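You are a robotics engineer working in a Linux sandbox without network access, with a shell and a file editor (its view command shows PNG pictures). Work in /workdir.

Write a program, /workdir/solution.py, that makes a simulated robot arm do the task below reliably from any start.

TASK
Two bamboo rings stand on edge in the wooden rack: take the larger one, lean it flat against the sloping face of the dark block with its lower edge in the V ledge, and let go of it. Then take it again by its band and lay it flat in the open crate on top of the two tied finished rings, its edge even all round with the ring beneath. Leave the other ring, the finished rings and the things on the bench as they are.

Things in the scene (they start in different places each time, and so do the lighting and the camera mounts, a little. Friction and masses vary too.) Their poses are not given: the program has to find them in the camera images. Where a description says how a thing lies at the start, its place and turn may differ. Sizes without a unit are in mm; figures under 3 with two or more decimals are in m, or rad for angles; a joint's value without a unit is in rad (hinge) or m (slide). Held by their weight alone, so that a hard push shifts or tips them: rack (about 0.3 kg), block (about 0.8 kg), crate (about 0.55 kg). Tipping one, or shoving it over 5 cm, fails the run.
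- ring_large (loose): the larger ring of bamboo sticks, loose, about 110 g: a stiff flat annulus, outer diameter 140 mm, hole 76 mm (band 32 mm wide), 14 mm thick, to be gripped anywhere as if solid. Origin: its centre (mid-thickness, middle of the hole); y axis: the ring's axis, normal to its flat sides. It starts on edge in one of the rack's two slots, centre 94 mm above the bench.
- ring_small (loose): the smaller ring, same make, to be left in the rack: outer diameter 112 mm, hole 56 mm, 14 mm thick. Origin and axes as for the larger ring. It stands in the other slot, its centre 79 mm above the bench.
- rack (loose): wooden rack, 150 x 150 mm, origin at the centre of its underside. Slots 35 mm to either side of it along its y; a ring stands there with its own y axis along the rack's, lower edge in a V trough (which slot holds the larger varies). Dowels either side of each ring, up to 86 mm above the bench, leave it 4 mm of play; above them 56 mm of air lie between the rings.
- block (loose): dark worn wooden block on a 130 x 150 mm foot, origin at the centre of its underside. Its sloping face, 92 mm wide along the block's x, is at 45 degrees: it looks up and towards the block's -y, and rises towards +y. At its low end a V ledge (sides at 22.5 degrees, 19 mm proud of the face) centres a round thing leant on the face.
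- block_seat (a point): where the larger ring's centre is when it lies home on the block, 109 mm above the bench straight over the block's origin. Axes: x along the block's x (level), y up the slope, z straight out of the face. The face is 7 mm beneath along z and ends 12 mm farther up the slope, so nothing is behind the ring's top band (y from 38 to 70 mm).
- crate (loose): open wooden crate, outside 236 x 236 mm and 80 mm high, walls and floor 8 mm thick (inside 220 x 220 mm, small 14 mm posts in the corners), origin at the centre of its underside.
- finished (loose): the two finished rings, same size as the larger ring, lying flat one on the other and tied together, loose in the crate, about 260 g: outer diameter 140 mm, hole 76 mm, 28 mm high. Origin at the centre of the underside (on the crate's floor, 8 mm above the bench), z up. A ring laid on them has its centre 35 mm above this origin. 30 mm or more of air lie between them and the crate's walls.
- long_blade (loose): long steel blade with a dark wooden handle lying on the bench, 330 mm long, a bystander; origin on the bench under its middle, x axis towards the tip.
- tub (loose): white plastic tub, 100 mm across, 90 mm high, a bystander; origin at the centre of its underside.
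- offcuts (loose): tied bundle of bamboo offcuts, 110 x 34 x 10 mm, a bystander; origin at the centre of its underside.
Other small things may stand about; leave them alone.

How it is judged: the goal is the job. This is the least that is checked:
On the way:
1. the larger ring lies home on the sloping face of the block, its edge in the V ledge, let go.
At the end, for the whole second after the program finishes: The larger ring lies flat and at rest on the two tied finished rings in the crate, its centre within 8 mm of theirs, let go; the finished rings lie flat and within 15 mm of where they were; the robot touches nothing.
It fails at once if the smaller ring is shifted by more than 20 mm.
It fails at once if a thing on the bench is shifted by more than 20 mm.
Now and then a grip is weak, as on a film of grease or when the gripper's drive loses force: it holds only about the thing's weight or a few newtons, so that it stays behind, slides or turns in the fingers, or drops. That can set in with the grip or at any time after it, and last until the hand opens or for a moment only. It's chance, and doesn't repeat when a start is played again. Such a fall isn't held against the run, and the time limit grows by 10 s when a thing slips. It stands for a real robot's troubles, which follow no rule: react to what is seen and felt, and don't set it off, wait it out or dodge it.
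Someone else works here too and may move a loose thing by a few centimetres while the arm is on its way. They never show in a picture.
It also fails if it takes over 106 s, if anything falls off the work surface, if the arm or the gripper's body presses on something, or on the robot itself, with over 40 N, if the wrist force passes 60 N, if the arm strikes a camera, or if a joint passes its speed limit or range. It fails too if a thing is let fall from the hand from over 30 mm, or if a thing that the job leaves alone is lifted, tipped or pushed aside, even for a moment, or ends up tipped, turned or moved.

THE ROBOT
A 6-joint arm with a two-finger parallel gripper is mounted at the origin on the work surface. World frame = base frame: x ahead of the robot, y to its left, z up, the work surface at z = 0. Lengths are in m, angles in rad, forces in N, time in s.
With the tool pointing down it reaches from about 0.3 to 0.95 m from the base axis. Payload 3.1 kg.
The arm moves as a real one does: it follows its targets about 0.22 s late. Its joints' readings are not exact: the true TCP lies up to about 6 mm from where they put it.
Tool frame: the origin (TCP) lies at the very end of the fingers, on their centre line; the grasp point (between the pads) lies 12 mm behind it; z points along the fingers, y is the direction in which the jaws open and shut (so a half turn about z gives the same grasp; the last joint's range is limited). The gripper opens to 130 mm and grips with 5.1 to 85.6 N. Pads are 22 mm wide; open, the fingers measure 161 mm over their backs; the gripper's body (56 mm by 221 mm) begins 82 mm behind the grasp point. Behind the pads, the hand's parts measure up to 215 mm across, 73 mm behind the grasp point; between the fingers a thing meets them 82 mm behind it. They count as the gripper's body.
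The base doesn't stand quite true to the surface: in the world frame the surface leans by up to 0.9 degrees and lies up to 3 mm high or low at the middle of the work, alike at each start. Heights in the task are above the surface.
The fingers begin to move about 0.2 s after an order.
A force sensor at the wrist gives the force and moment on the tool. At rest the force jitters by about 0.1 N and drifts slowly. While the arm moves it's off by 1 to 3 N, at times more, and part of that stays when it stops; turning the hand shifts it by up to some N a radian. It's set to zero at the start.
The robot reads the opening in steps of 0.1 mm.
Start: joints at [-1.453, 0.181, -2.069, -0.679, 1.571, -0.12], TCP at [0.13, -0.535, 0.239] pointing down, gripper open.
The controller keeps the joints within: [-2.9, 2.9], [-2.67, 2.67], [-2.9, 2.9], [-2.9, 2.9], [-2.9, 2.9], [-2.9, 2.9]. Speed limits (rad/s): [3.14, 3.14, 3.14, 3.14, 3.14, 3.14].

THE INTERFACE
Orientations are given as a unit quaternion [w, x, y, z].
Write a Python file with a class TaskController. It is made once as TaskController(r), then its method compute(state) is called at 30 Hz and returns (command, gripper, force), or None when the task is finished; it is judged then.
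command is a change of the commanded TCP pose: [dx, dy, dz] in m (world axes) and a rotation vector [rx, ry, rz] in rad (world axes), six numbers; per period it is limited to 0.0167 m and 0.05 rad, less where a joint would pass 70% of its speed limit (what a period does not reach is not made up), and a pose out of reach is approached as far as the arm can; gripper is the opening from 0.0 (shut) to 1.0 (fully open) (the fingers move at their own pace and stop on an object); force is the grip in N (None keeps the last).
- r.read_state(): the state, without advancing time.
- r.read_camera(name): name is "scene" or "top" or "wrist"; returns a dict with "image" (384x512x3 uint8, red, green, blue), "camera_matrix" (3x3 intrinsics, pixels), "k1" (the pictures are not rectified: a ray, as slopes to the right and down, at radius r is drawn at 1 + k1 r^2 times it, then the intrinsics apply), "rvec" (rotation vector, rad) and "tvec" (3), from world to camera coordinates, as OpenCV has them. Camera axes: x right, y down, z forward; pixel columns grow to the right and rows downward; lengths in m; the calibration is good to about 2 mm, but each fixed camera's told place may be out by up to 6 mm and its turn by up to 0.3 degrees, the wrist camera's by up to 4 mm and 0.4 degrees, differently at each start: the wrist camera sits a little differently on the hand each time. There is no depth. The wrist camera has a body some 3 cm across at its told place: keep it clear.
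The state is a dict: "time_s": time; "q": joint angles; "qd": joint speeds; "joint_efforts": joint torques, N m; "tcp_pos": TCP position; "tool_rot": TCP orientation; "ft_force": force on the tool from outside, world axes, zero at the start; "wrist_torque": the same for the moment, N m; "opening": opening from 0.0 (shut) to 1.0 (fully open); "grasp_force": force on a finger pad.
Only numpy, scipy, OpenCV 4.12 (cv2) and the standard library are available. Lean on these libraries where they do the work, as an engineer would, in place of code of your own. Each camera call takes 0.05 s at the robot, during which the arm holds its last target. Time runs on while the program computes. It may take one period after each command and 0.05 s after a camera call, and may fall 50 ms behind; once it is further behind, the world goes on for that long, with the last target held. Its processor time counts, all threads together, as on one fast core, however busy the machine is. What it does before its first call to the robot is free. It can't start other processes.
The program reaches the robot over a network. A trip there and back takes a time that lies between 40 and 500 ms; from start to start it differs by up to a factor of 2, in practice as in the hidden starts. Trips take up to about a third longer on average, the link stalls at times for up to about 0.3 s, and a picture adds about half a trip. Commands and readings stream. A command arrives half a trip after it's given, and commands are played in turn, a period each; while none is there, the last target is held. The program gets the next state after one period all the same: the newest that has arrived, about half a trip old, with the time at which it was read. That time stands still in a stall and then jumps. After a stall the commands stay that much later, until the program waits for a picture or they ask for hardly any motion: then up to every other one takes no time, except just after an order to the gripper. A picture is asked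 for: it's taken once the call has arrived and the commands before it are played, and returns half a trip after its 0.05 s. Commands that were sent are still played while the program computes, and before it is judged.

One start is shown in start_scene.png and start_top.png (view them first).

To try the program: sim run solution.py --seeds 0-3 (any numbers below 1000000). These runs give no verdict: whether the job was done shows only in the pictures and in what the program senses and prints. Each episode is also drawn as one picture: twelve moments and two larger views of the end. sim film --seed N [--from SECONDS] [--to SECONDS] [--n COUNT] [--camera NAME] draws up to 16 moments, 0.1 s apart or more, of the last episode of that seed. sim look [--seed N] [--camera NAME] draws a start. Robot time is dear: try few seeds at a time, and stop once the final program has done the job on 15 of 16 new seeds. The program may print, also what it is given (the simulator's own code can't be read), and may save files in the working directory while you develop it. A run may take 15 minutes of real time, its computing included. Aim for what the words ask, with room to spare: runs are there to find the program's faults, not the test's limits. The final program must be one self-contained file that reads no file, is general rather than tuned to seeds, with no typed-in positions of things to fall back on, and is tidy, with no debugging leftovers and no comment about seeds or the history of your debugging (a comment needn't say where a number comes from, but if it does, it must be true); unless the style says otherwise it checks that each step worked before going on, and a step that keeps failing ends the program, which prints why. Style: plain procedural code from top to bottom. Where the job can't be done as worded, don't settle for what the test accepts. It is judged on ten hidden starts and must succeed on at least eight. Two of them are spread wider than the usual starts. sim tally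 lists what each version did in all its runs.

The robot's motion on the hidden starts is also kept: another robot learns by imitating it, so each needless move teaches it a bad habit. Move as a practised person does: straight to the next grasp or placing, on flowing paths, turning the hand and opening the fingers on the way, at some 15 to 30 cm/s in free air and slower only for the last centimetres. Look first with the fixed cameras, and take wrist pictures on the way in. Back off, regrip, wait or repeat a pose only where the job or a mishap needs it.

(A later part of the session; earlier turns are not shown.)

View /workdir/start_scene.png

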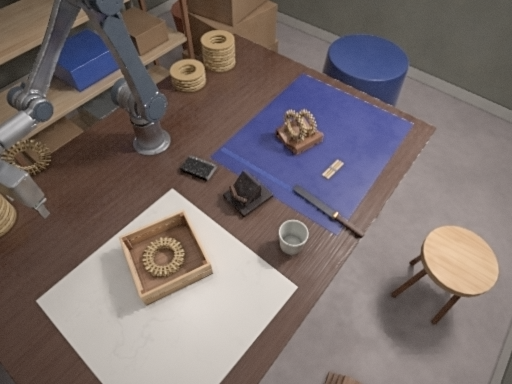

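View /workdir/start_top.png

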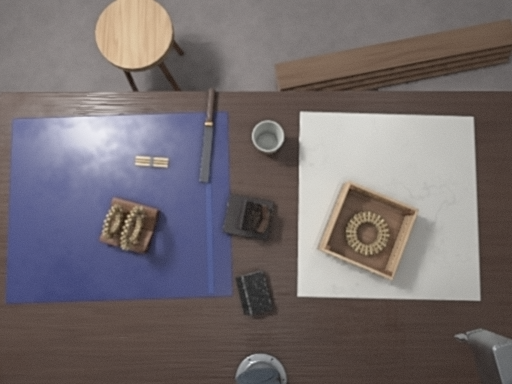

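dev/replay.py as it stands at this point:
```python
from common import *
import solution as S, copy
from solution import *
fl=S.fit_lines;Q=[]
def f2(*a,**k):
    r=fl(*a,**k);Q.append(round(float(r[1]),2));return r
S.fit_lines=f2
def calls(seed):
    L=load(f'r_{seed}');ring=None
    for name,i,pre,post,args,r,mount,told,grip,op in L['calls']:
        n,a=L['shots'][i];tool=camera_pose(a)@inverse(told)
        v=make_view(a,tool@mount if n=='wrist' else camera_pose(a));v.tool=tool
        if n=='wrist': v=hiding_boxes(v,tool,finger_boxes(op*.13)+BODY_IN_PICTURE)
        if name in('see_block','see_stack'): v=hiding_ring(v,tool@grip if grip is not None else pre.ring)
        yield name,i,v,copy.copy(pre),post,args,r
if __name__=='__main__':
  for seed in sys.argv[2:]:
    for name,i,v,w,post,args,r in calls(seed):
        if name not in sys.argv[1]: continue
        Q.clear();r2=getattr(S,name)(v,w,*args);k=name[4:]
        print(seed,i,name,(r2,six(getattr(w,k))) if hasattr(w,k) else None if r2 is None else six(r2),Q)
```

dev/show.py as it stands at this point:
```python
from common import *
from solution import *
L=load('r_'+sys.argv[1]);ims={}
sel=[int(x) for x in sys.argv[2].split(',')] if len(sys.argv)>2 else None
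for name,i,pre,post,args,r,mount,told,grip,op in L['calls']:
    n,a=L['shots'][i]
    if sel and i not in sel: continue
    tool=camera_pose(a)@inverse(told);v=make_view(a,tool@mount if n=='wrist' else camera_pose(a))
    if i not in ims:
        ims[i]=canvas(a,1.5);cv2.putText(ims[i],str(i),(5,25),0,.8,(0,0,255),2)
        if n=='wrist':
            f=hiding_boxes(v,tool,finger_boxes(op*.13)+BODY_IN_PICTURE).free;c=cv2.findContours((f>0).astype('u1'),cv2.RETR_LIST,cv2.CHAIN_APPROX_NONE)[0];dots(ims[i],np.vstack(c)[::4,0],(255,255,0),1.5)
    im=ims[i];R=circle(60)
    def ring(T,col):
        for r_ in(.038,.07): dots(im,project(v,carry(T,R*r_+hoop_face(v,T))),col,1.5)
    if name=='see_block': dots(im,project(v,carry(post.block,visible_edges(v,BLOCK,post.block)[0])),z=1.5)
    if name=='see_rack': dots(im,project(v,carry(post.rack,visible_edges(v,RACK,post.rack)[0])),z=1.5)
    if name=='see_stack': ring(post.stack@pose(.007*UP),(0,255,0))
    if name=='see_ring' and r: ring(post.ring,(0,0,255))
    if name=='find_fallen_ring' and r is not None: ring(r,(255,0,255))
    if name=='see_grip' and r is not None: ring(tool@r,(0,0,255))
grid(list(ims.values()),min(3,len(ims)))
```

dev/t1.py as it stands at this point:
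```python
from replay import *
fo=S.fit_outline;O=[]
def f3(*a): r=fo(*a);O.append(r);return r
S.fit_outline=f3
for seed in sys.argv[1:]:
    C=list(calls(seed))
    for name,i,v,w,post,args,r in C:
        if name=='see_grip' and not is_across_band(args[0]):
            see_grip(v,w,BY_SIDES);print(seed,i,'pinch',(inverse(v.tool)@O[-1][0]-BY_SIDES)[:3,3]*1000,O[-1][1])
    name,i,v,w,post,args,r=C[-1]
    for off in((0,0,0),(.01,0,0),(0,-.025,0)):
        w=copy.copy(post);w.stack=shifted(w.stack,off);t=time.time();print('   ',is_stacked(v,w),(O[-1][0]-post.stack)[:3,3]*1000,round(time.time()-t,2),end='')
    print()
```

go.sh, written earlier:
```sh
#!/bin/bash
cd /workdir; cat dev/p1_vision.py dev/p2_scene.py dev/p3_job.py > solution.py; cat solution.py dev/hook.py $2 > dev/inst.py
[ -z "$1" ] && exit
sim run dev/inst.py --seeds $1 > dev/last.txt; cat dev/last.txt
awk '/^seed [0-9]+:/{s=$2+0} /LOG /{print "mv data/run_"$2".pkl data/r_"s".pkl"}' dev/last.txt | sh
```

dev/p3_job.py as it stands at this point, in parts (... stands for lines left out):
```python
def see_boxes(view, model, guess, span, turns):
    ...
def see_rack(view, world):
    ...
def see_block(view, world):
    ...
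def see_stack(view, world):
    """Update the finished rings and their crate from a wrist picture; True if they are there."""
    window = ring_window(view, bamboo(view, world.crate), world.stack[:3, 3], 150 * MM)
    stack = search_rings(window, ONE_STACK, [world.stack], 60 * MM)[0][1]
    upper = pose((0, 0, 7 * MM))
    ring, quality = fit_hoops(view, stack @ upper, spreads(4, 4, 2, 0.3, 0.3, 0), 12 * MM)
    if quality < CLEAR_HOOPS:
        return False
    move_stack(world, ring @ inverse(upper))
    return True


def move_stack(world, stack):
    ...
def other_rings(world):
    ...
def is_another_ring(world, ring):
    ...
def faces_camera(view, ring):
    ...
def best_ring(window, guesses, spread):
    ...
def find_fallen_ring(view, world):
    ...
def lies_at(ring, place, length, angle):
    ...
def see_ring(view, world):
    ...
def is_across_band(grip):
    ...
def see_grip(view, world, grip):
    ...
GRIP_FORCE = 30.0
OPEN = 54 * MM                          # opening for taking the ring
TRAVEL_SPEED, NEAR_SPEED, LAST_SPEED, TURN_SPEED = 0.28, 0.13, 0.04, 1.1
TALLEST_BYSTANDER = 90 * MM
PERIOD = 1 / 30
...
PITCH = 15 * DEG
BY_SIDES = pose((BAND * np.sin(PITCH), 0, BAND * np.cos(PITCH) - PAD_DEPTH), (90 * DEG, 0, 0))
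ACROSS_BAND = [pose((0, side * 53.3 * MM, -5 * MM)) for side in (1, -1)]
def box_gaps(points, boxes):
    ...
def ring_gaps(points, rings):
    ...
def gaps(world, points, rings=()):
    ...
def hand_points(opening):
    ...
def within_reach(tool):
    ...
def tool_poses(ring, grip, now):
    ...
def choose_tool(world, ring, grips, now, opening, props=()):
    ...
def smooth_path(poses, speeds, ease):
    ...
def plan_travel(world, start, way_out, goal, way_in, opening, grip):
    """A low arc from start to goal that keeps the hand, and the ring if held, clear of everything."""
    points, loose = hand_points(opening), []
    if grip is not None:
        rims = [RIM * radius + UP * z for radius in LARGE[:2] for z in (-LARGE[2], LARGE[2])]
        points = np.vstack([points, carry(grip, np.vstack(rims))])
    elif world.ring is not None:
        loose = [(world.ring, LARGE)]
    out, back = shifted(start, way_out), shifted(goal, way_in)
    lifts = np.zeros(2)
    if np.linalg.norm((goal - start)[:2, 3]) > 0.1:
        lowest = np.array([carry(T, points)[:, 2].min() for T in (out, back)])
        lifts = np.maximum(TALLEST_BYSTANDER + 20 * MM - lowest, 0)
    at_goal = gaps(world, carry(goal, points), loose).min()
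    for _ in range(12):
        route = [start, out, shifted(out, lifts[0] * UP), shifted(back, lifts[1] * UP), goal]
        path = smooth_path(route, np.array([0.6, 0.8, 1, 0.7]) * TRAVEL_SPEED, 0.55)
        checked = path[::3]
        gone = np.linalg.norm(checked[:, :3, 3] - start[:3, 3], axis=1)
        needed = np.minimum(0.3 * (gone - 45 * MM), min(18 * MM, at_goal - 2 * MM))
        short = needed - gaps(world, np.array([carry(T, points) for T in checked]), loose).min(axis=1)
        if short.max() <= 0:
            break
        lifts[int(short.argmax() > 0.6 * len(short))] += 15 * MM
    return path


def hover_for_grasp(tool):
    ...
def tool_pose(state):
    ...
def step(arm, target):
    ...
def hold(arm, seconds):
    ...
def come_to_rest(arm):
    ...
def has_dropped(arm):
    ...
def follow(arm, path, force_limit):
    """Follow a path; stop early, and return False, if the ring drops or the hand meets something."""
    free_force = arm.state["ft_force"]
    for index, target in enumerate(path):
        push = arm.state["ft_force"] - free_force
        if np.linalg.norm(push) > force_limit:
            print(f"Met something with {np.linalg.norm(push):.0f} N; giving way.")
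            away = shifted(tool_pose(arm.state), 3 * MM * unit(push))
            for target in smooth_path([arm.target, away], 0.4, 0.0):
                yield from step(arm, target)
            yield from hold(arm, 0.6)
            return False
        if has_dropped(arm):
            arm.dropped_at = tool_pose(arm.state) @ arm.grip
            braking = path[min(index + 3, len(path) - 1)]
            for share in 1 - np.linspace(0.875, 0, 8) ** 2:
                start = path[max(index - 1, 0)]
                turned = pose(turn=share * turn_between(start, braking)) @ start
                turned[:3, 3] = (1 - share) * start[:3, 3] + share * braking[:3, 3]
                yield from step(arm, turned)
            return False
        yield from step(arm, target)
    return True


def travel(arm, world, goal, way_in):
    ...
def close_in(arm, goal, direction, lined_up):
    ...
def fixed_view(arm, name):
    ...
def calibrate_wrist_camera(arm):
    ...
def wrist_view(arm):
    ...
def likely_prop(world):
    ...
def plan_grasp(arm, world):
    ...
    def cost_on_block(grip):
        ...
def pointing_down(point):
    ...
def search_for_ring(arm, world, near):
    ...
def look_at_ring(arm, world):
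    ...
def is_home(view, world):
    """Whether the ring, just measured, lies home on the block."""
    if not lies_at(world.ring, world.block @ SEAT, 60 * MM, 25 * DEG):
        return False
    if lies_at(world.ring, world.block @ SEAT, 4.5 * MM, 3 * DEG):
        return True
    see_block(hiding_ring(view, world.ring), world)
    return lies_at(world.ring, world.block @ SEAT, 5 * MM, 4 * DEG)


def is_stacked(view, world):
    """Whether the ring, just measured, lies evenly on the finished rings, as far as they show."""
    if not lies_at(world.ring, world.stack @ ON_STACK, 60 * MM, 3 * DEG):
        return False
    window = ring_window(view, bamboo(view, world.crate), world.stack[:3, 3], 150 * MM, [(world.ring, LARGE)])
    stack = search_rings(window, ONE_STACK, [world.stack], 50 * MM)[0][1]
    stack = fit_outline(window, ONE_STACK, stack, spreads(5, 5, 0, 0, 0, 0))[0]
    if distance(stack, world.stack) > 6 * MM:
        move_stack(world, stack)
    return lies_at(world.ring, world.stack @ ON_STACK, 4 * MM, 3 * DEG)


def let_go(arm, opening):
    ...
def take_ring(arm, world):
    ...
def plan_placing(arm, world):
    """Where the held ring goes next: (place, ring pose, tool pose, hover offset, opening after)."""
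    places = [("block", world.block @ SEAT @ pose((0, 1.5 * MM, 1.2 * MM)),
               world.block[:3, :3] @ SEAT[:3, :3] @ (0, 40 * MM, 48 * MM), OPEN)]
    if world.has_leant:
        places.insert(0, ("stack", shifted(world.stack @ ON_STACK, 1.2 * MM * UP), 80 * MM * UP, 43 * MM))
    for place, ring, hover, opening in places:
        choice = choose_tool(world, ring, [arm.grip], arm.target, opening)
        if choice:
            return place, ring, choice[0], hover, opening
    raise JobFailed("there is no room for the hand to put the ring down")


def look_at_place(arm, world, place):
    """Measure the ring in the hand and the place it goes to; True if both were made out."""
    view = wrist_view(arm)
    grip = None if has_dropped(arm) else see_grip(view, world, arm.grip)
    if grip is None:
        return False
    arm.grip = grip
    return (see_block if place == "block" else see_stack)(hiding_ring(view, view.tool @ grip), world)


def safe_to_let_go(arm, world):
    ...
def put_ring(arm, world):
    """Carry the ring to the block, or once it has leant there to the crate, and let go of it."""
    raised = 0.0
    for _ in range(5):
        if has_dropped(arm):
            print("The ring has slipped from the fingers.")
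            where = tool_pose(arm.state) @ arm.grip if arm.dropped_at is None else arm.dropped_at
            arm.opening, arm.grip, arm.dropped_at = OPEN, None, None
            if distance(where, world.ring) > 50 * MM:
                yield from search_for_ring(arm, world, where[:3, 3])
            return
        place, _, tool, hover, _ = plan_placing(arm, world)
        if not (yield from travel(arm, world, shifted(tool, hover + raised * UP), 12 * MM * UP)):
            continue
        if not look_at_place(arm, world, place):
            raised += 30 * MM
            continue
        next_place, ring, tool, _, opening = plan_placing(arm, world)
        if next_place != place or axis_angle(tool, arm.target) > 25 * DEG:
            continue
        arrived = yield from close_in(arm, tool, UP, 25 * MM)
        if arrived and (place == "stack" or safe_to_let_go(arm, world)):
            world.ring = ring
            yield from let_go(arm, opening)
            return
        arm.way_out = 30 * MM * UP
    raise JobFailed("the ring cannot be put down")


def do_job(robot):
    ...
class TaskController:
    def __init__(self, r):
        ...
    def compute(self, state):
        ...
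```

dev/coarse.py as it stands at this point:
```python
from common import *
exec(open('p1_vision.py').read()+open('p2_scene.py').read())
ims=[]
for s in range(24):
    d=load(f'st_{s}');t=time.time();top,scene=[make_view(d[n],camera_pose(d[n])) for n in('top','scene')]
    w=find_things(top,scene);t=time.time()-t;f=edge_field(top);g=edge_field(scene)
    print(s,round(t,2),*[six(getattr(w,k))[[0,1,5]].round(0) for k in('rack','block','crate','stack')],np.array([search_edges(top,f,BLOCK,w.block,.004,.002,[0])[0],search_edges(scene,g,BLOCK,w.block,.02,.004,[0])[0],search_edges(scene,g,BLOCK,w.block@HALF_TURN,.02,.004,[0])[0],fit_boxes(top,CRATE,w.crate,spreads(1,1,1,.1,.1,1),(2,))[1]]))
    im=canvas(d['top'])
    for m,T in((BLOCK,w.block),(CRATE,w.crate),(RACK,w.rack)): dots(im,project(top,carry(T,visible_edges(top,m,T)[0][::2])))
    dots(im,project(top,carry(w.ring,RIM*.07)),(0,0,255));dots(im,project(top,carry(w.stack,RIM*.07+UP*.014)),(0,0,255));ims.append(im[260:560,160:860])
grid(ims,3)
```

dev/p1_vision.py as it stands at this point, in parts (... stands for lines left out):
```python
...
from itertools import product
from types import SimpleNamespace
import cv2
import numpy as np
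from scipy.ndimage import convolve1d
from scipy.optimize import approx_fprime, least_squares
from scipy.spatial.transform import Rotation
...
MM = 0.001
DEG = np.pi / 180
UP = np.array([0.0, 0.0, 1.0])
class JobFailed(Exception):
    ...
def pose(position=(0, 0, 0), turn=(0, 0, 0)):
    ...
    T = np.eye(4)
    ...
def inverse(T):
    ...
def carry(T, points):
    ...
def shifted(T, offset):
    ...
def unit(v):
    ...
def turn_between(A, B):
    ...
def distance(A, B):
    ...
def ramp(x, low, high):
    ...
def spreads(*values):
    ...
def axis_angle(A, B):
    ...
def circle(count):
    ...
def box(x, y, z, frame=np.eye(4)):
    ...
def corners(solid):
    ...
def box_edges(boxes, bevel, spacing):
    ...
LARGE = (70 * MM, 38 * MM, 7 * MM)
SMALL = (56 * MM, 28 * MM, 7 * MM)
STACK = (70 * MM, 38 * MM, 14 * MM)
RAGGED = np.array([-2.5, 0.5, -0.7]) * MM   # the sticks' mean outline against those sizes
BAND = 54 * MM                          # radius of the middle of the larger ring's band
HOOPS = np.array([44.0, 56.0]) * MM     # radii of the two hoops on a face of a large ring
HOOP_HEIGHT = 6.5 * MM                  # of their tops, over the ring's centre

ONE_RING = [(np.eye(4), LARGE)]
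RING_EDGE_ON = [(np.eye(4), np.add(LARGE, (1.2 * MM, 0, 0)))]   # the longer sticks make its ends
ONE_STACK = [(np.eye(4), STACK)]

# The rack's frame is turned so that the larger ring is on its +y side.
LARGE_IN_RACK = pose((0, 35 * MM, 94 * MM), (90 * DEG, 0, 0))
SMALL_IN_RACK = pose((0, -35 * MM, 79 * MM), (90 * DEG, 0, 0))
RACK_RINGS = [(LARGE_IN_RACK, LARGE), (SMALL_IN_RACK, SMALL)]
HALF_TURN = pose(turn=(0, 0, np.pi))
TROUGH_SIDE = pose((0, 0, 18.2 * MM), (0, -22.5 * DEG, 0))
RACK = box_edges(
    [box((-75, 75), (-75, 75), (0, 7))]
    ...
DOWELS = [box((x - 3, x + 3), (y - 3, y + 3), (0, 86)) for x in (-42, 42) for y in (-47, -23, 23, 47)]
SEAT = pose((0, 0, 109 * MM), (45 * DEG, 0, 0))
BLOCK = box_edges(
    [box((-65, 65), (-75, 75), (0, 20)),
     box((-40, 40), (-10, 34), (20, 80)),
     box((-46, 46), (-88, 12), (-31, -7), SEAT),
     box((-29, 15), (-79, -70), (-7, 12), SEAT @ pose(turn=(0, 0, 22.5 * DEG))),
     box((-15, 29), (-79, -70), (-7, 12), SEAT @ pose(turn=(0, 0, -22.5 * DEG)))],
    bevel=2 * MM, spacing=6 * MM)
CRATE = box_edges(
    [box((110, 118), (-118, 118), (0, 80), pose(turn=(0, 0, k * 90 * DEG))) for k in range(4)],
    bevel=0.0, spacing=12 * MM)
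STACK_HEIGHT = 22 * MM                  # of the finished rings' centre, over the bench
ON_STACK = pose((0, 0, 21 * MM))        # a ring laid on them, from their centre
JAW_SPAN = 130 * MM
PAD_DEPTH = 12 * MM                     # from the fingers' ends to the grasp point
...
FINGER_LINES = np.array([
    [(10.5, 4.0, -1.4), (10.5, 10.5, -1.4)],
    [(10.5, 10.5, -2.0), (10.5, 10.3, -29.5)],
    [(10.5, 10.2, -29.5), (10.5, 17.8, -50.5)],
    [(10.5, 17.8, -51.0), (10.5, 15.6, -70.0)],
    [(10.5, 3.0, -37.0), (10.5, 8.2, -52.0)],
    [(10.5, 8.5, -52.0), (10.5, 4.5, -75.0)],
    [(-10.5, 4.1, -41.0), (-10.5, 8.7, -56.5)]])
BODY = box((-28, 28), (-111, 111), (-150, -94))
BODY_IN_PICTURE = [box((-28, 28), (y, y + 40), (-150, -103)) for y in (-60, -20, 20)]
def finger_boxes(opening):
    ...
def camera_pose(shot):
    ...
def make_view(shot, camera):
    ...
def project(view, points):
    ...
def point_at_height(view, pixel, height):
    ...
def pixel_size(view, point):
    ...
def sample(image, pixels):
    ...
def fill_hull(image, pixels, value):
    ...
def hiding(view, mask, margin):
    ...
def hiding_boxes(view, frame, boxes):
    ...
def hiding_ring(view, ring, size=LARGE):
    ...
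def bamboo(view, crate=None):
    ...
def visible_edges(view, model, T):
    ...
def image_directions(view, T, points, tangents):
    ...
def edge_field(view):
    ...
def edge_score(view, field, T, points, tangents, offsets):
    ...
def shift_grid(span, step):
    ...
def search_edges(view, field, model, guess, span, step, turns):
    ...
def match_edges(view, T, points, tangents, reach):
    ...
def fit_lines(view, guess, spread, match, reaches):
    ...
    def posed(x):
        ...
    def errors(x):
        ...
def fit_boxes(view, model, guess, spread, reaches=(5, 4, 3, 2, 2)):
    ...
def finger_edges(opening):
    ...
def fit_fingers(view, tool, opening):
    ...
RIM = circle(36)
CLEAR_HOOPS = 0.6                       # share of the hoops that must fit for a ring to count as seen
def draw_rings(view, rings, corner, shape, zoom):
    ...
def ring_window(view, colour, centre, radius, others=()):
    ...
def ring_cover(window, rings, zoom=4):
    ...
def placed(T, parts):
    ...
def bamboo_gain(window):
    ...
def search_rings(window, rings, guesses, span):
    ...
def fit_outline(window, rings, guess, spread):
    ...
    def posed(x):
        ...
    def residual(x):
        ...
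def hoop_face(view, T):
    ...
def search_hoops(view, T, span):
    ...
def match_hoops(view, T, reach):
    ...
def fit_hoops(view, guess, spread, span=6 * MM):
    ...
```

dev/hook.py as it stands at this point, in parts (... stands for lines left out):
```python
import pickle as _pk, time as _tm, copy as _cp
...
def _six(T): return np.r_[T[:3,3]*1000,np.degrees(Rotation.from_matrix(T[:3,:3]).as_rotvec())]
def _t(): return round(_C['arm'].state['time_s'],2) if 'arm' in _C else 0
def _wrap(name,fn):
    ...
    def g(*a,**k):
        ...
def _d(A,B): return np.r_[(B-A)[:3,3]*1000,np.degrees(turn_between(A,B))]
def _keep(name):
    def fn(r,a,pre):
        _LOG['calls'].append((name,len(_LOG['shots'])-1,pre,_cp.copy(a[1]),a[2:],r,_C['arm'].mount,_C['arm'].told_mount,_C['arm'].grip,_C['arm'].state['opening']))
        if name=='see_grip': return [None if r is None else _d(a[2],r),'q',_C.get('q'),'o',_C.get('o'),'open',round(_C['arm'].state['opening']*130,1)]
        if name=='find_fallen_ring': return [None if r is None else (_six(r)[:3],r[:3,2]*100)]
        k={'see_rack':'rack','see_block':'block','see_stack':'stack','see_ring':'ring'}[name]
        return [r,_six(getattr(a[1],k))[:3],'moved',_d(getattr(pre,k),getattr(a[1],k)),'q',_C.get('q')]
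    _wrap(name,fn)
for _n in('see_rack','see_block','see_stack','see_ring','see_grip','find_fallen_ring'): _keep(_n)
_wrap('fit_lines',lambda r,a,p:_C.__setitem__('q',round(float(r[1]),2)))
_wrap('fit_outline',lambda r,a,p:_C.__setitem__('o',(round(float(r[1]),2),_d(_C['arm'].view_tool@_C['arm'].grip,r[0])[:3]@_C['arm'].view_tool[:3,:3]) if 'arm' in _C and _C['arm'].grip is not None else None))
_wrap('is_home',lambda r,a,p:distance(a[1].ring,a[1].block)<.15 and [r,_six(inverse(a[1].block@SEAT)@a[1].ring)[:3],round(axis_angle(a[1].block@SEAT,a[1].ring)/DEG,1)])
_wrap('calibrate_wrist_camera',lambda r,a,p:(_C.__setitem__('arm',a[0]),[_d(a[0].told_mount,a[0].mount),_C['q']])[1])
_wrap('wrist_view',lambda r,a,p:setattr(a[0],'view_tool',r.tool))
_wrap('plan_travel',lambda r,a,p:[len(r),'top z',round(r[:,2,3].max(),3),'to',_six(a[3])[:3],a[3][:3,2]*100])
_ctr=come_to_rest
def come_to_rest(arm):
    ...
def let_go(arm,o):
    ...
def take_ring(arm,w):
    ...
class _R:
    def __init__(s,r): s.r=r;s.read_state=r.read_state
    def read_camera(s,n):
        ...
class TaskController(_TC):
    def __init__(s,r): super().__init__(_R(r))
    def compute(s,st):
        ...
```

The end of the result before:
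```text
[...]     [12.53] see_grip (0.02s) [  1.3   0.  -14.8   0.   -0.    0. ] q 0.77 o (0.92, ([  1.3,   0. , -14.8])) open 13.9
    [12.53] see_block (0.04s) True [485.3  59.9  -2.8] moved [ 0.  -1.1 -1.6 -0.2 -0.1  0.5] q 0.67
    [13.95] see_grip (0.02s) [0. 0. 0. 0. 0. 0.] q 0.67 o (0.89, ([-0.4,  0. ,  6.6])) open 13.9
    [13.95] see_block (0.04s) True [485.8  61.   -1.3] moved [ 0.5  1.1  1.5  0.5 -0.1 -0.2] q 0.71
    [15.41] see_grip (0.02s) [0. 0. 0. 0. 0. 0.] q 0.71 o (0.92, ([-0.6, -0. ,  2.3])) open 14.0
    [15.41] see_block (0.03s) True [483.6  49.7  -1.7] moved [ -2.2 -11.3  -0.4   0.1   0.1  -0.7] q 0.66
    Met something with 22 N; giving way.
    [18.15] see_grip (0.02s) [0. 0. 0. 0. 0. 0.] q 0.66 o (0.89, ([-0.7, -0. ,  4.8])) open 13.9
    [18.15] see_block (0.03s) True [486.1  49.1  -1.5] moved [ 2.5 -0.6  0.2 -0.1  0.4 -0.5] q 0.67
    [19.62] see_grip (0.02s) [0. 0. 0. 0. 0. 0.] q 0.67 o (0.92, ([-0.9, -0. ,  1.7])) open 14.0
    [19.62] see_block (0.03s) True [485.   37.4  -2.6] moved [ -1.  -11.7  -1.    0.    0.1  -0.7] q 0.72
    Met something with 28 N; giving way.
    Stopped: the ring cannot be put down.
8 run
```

```bash
cd /workdir/dev; export OMP_NUM_THREADS=1; python3 - <<'E'
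from replay import *
for s,t0,b in((2,11.5,(504,98,109)),(8,12.4,(497,39,109)),(9,11.3,(503,37,109))):
    L=load(f'r_{s}');last=-1
    for st,o,T in L['ticks']:
        t=st['time_s']
        if t0-.25<t<t0+.15 and t-last>.06:
            last=t;p=st['tcp_pos']*1000;r=(tool_of(st)@BY_SIDES)[:3,3]*1000;print(s,round(t,2),(p-b).round(),'tcp-seat',np.linalg.norm(p-b).round(),'ring-seat',np.linalg.norm(r-b).round())
ims=[]
for s,idx in((4,(4,5,7)),(5,(4,5,6)),(10,(4,5,6,7)),(7,(4,5))):
    for name,i,v,w,post,args,r in calls(s):
        if name=='see_grip' and i in idx:
            a=load(f'r_{s}')['shots'][i][1];im=canvas(a,2.5)[:,500:780];b=cv2.cvtColor(cv2.resize((bamboo(v,w.crate)*v.free*200+55*v.free).astype('u1'),None,fx=2.5,fy=2.5),8)[:,580:700]
            im=np.hstack([im,b]);cv2.putText(im,f'{s} {i}',(5,25),0,.8,(0,0,255),2);ims.append(im)
grid(ims,6)
E
```

View /workdir/m.png

```text
2 11.47 [-7. 20. 92.] tcp-seat 94.0 ring-seat 65.0
2 11.53 [-8. 20. 92.] tcp-seat 94.0 ring-seat 65.0
2 11.61 [-8. 20. 91.] tcp-seat 94.0 ring-seat 65.0
8 12.17 [-6. 16. 93.] tcp-seat 95.0 ring-seat 64.0
8 12.23 [-6. 17. 92.] tcp-seat 94.0 ring-seat 63.0
8 12.3 [-7. 19. 90.] tcp-seat 92.0 ring-seat 61.0
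8 12.37 [-7. 21. 86.] tcp-seat 89.0 ring-seat 57.0
8 12.43 [-6. 24. 82.] tcp-seat 86.0 ring-seat 52.0
8 12.53 [-6. 28. 72.] tcp-seat 78.0 ring-seat 42.0
9 11.07 [-0. 22. 93.] tcp-seat 95.0 ring-seat 64.0
9 11.15 [-1. 23. 92.] tcp-seat 94.0 ring-seat 63.0
9 11.22 [-3. 24. 89.] tcp-seat 92.0 ring-seat 60.0
9 11.28 [-5. 25. 85.] tcp-seat 89.0 ring-seat 56.0
9 11.35 [-7. 26. 79.] tcp-seat 84.0 ring-seat 50.0
9 11.44 [-9. 28. 70.] tcp-seat 76.0 ring-seat 40.0
```

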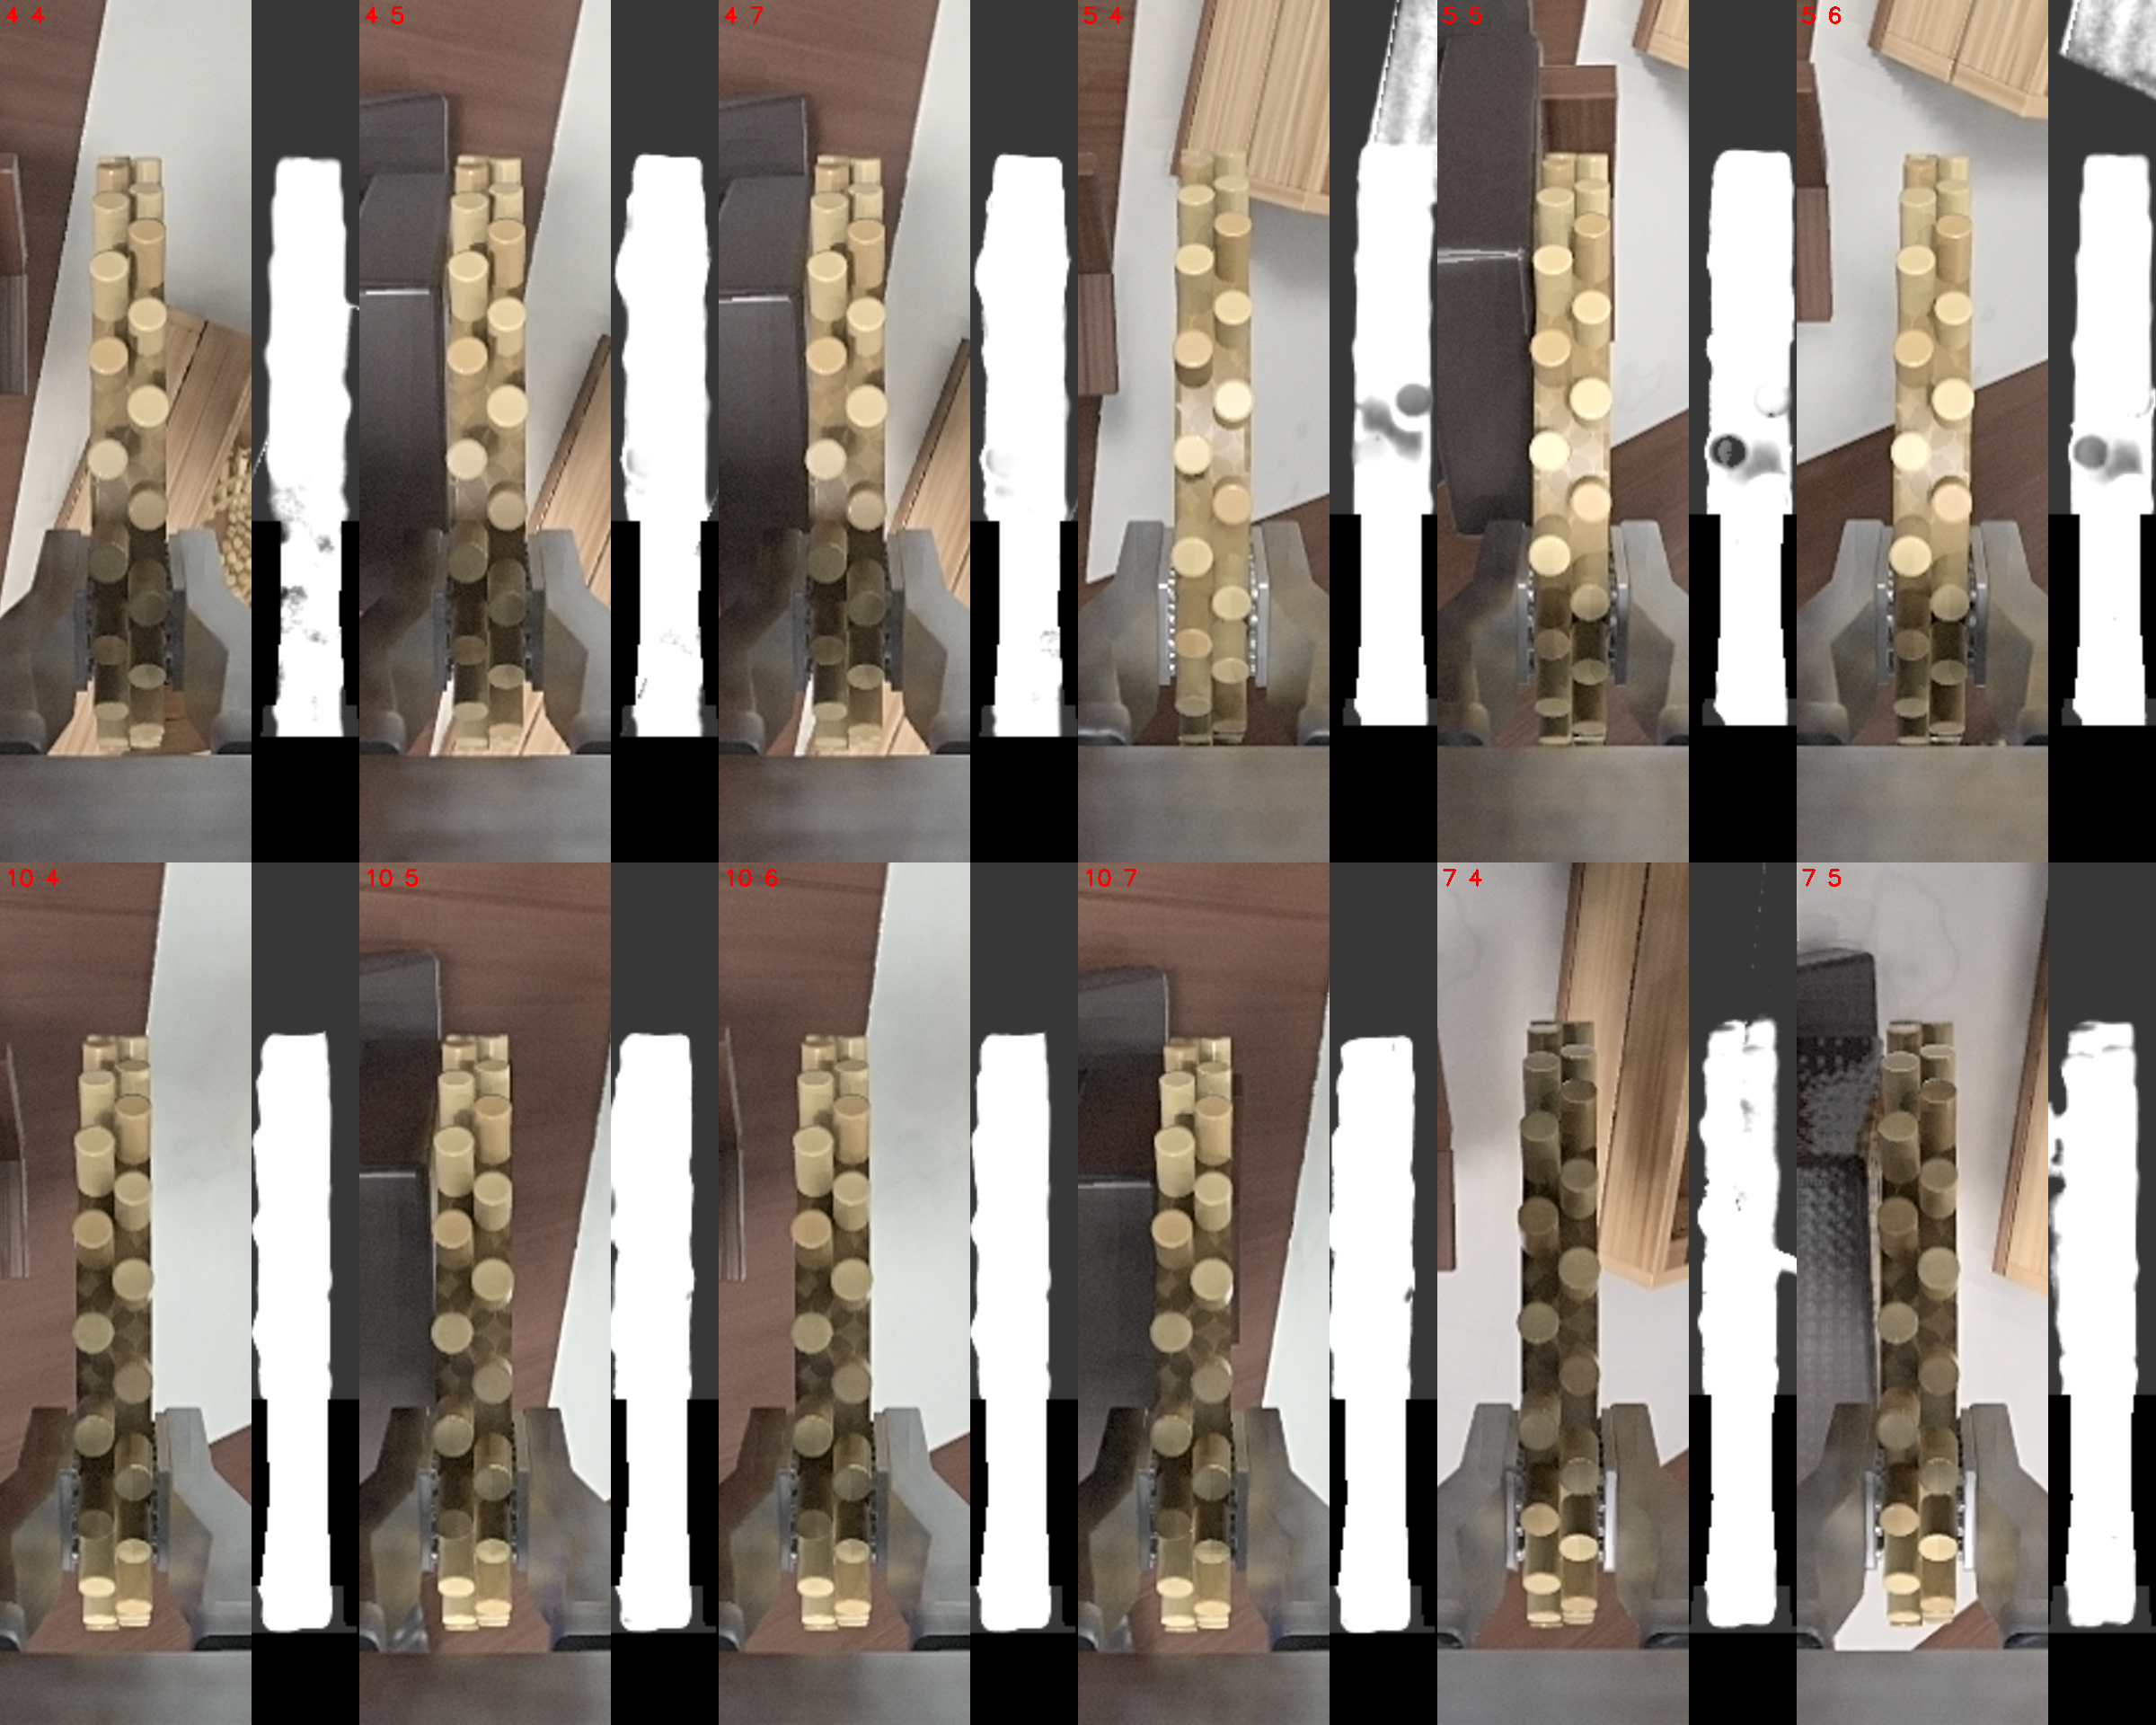

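```bash
cd /workdir/dev; export OMP_NUM_THREADS=1; python3 show.py 8 9,10,11; cp ../m.png ../z.png; python3 show.py 2 8,9,10; python3 -c "
import cv2,numpy as np
cv2.imwrite('/workdir/m.png',np.vstack([cv2.imread('/workdir/z.png'),cv2.imread('/workdir/m.png')]))"; sed -n '/^def see_grip/,/^# ---/p' p3_job.py
```

View /workdir/m.png

```text
def see_grip(view, world, grip):
    """The ring's pose in the hand, from a wrist picture; None if it cannot be made out."""
    ring = view.tool @ grip
    if is_across_band(grip):
        exact, quality = fit_hoops(view, ring, spreads(3, 3, 3, 3, 3, 0))
        if quality > CLEAR_HOOPS:
            return inverse(view.tool) @ exact
        pivot = pose((0, 0, -PAD_DEPTH / 2))
        moves = [pivot @ pose(turn=(droop * DEG, 0, 0)) @ inverse(pivot) for droop in range(-60, 61, 10)]
        spread = spreads(8, 8, 8, 10, 10, 0)
    else:
        moves = [pose((x * MM, 0, z * MM)) for x in (-20, -10, 0, 10, 20) for z in (0, 10, 20)]
        spread = spreads(10, 10, 0, 0, 0, 0)
    window = ring_window(view, bamboo(view, world.crate), ring[:3, 3], 150 * MM)
    guesses = sorted((view.tool @ move @ grip for move in moves),
                     key=lambda T: -(bamboo_gain(window) * ring_cover(window, [(T, LARGE)])).sum())
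    if is_across_band(grip):
        found = best_ring(window, guesses[:3], spread)
        return inverse(view.tool) @ max(found, key=lambda item: item[0])[1] if found else None
    seen, filled = fit_outline(window, RING_EDGE_ON, guesses[0], spread)
    if filled < 0.5:
        return None
    # Edge-on, the ragged outline tells less than the grasp did, unless the ring has slid.
    return inverse(view.tool) @ seen if distance(seen, ring) > 7 * MM else grip


# ---------------------------------------------------------------- planning
```

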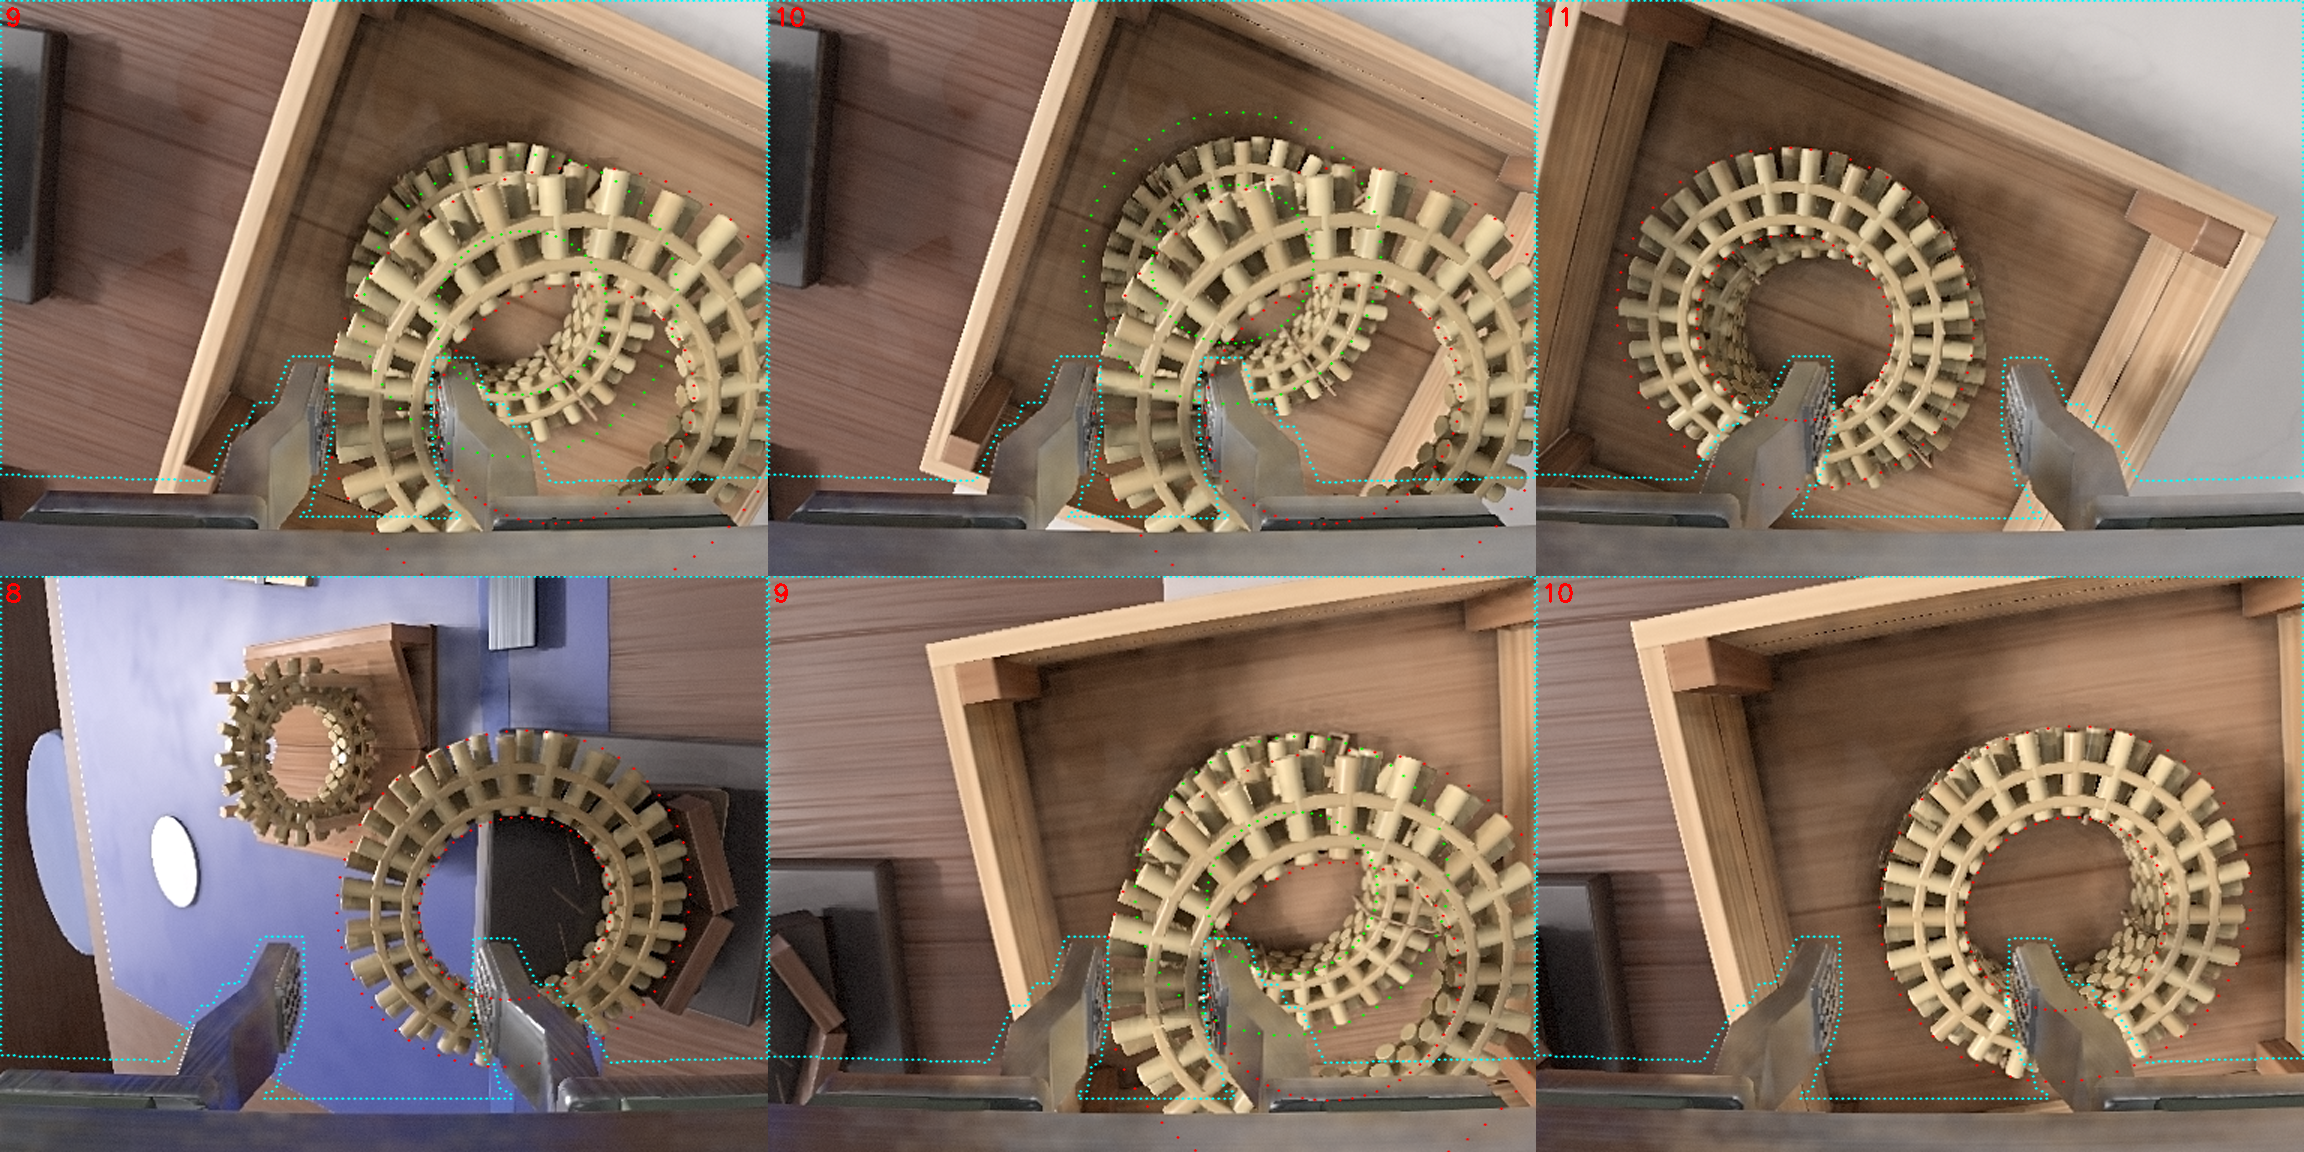

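```bash
cd /workdir/dev; export OMP_NUM_THREADS=1; python3 - <<'E'
s=open('p3_job.py').read()
a=s.index('def see_grip');b=s.index('# ---------------------------------------------------------------- planning')
s=s[:a]+'''def see_band_grip(view, world, grip):
    """The ring's pose in the hand, held across its band; None if it cannot be made out."""
    ring, quality = fit_hoops(view, view.tool @ grip, spreads(3, 3, 3, 3, 3, 0))
    if quality > 0.8:
        return inverse(view.tool) @ ring
    window = ring_window(view, bamboo(view, world.crate), ring[:3, 3], 150 * MM)
    pivot = pose((0, 0, -PAD_DEPTH / 2))
    drooped = [view.tool @ pivot @ pose(turn=(droop * DEG, roll * DEG, 0)) @ inverse(pivot) @ grip
               for droop in range(-60, 61, 6) for roll in (-8, 0, 8)]
    drooped.sort(key=lambda T: -(bamboo_gain(window) * ring_cover(window, [(T, LARGE)], 2)).sum())
    fits = [fit_hoops(view, T, spreads(5, 5, 5, 6, 6, 0)) for T in [ring] + drooped[:6]]
    ring, quality = max(fits, key=lambda fit: fit[1])
    if quality < CLEAR_HOOPS:
        ring, quality = fit_outline(window, ONE_RING, drooped[0], spreads(8, 8, 8, 10, 10, 0))
    return inverse(view.tool) @ ring if quality > CLEAR_HOOPS else None


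def see_side_grip(view):
    """The ring's pose in the hand, held by its sides and seen edge-on; None if it is not there.

    Yellow wood behind the ring can lengthen it in the picture, so it counts as having slid only
    if it is missing at one of its ends.
    """
    eye = carry(inverse(view.tool), view.eye)[[0, 2]]
    angles = np.arange(-42, 10, 0.15) * DEG
    rays = eye + 0.2 * np.column_stack([np.sin(angles), np.cos(angles)])
    strip = np.stack([np.insert(rays, 1, y * MM, axis=1) for y in (-4, -2, 2, 4)], axis=1)
    pixels = project(view, carry(view.tool, strip))
    in_view = sample(view.free, pixels).min(axis=1) > 0.99
    covered = angles[in_view & (convolve1d(sample(bamboo(view), pixels).mean(axis=1), np.ones(5) / 5) > 0.5)]
    if len(covered) < 100:
        return None

    def ends(centre):
        towards = centre - eye
        return np.arctan2(*towards) + np.array([-1, 1]) * np.arcsin(STICK_ENDS / np.linalg.norm(towards))

    gripped, found = BY_SIDES[[0, 2], 3], covered[[0, -1]]
    is_end = (found - angles[in_view][[0, -1]]) * (1, -1) > 0.5 * DEG
    if (is_end * (found - ends(gripped)) * (1, -1)).max() < 0.9 * DEG:
        return BY_SIDES
    x, z = least_squares(lambda c: np.append(is_end * (ends(c) - found) / (0.3 * DEG), (c - gripped) / (15 * MM)),
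                         gripped, x_scale=MM).x
    return pose((x, 0, z), (90 * DEG, 0, 0))


'''+s[b:]
s=s.replace('''    grip = None if has_dropped(arm) else see_grip(view, world, arm.grip)
    if grip is None:
''','''    if has_dropped(arm):
        return False
    grip = see_band_grip(view, world, arm.grip) if is_across_band(arm.grip) else see_side_grip(view)
    if grip is None:
''')
s=s.replace('''    upper = pose((0, 0, 7 * MM))
    ring, quality = fit_hoops(view, stack @ upper, spreads(4, 4, 2, 0.3, 0.3, 0), 12 * MM)''','''    stack = fit_outline(window, ONE_STACK, stack, spreads(5, 5, 0, 0, 0, 0))[0]
    upper = pose((0, 0, 7 * MM))
    ring, quality = fit_hoops(view, stack @ upper, spreads(4, 4, 1.5, 0.3, 0.3, 0), 4.5 * MM)''')
s=s.replace("(0, 40 * MM, 48 * MM)","(0, 30 * MM, 31 * MM)").replace("pose((0, 1.5 * MM, 1.2 * MM))","pose((0, 1.2 * MM, 1.2 * MM))")
s=s.replace("shifted(tool, hover + raised * UP), 12 * MM * UP)","shifted(tool, hover + raised * UP), 30 * MM * UP)")
s=s.replace("min(18 * MM, at_goal - 2 * MM)","min(22 * MM, at_goal - 2 * MM)")
s=s.replace("return lies_at(world.ring, world.block @ SEAT, 5 * MM, 4 * DEG)","return lies_at(world.ring, world.block @ SEAT, 5.5 * MM, 4 * DEG)")
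s=s.replace("close_in(arm, tool, UP, 25 * MM)","close_in(arm, tool, UP, 22 * MM)")
open('p3_job.py','w').write(s)
s=open('p1_vision.py').read()
s=s.replace("RING_EDGE_ON = [(np.eye(4), np.add(LARGE, (1.2 * MM, 0, 0)))]   # the longer sticks make its ends\n","")
s=s.replace("BAND = 54","STICK_ENDS = 69 * MM                    # radius of the outline of a large ring seen edge-on\nBAND = 54")
open('p1_vision.py','w').write(s)
s=open('hook.py').read()
s=s.replace("if name=='see_grip'","if name=='see_band_grip'").replace("'see_grip','find","'see_band_grip','find").replace("'o',_C.get('o'),","")
s=s.replace("_wrap('fit_lines'","_wrap('see_side_grip',lambda r,a,p:[None if r is None else _d(BY_SIDES,r)[:3]] if r is not BY_SIDES else None)\n_wrap('fit_lines'",1)
s='\n'.join(l for l in s.split('\n') if not l.startswith("_wrap('fit_outline'"))
open('hook.py','w').write(s)
E
sed -i "s/if name=='see_grip'/if name in('see_grip','see_band_grip')/" show.py
./go.sh; cat > t1.py <<'E'
from replay import *
for seed in sys.argv[1:]:
    C=list(calls(seed));out=[]
    for name,i,v,w,post,args,r in C:
        Q.clear()
        if name=='see_grip' and not is_across_band(args[0]):
            g=see_side_grip(v);out.append('ok' if g is BY_SIDES else g if g is None else (g-BY_SIDES)[:3,3]*1000)
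            if len(out)==1:
                # pretend the ring was expected 12 mm nearer: same as a 12 mm slide
                for d in((0,0,-.012),(.008,0,0)):
                    B=S.BY_SIDES;S.BY_SIDES=shifted(B,d);g=see_side_grip(v);out.append(('fake',((g-B)[[0,2],3]*1000).round(1).tolist()));S.BY_SIDES=B
        elif name=='see_grip':
            t=time.time();g=see_band_grip(v,w,args[0]);out.append(('band',(six(g)-six(args[0])).round(1).tolist(),max(Q),round(time.time()-t,2)))
        if name=='see_stack':
            res=[]
            for off in((0,0,0),(.02,-.02,0),(-.03,.01,0)):
                w2=copy.copy(w);w2.stack=shifted(w.stack,off);w2.crate=shifted(w.crate,off);res.append((see_stack(v,w2),six(w2.stack)[:3].round(1).tolist(),Q[-1]))
            print('     stack',res)
    print(seed,*out)
E
python3 t1.py 0 1 2 3 4 5 6 7 8 9 10
```

```text
     stack [(True, [532.1, -300.1, 21.9], 0.79), (True, [532.1, -300.1, 21.9], 0.79), (True, [532.1, -300.1, 22.0], 0.79)]
0 ok ('fake', [0.6, -1.2]) ('fake', [0.6, -0.9]) ('band', [-0.4, 0.1, -0.6, 0.5, -1.1, 0.0], 0.88, 0.02)
     stack [(True, [589.7, -378.5, 21.8], 0.79), (True, [589.7, -378.5, 21.8], 0.79), (True, [589.7, -378.5, 21.8], 0.79)]
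1 ok ('fake', [0.0, -12.0]) ('fake', [1.2, 0.1]) ('band', [-0.4, 0.3, -0.0, -0.1, 0.6, 0.0], 0.91, 0.02)
     stack [(True, [566.0, -181.1, 21.7], 0.77), (True, [566.1, -181.1, 21.7], 0.77), (True, [566.1, -181.1, 21.7], 0.77)]
2 ok ('fake', [5.6, -8.0]) ('fake', [8.0, 0.0]) ok ok ok ('band', [-0.8, 0.3, 6.5, 1.7, -0.8, 0.1], 0.91, 0.15)
     stack [(True, [612.9, -207.6, 21.6], 0.79), (True, [612.9, -207.6, 21.6], 0.79), (True, [612.9, -207.6, 21.6], 0.79)]
3 ok ('fake', [0.0, -12.0]) ('fake', [1.6, 0.1]) ('band', [-0.7, 0.0, -0.3, 0.7, 0.0, -0.0], 0.85, 0.02)
     stack [(True, [443.3, -260.1, 21.7], 0.79), (True, [443.3, -260.1, 21.7], 0.79), (True, [443.2, -260.1, 21.7], 0.79)]
4 ok ('fake', [0.0, -12.0]) ('fake', [0.6, 0.1]) ok ok ok ('band', [-0.5, 0.2, -0.6, 0.5, -0.8, 0.0], 0.88, 0.02)
     stack [(True, [554.4, -275.2, 21.7], 0.79), (True, [554.4, -275.2, 21.7], 0.79), (True, [554.4, -275.2, 21.7], 0.79)]
5 ok ('fake', [0.0, -12.0]) ('fake', [8.0, 0.0]) ok ok ok ('band', [-0.7, 0.9, -0.8, -0.9, -0.8, -0.0], 0.8, 0.16)
     stack [(True, [640.5, -221.9, 22.0], 0.77), (True, [640.5, -221.9, 22.0], 0.77), (True, [640.5, -221.9, 22.0], 0.77)]
6 ok ('fake', [5.4, -8.2]) ('fake', [8.0, 0.0]) ok ('band', [0.3, -0.2, 0.6, 0.9, -0.1, -0.0], 0.88, 0.02)
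     stack [(True, [552.1, -360.9, 22.1], 0.77), (True, [552.1, -360.9, 22.0], 0.77), (True, [552.1, -360.9, 22.0], 0.77)]
7 ok ('fake', [0.0, -12.0]) ('fake', [2.5, 0.1]) ok ('band', [0.0, -0.0, 0.2, 0.5, -0.2, -0.0], 0.91, 0.02)
     stack [(True, [532.3, -227.3, 22.0], 0.79), (True, [532.4, -227.3, 22.1], 0.79), (True, [532.4, -227.3, 22.1], 0.79)]
     stack [(True, [532.7, -226.8, 22.7], 0.81), (True, [532.7, -226.8, 22.7], 0.81), (True, [532.7, -226.8, 22.7], 0.81)]
     stack [(True, [532.8, -226.9, 23.0], 0.77), (True, [532.8, -226.9, 23.0], 0.77), (True, [532.8, -226.9, 23.0], 0.77)]
8 ok ('fake', [0.0, -12.0]) ('fake', [8.0, 0.0]) ok ok ok ('band', [-0.3, 0.5, -0.8, 0.2, -0.5, 0.0], 0.88, 0.02) ('band', [-0.3, 0.0, 0.6, 0.7, -1.0, 0.0], 0.88, 0.02) ('band', [-0.3, -1.4, -0.2, 0.2, 0.7, 0.0], 0.9, 0.02)
     stack [(True, [577.5, -222.2, 21.9], 0.77), (True, [577.5, -222.2, 21.9], 0.77), (True, [577.4, -222.2, 21.9], 0.77)]
9 ok ('fake', [0.0, -12.0]) ('fake', [0.3, 0.1]) ok ok ok ('band', [-0.6, 0.6, -0.8, -1.0, -0.8, -0.0], 0.9, 0.02)
10 ok ('fake', [0.0, -12.0]) ('fake', [0.8, 0.0]) ok ok ok ok ok
```

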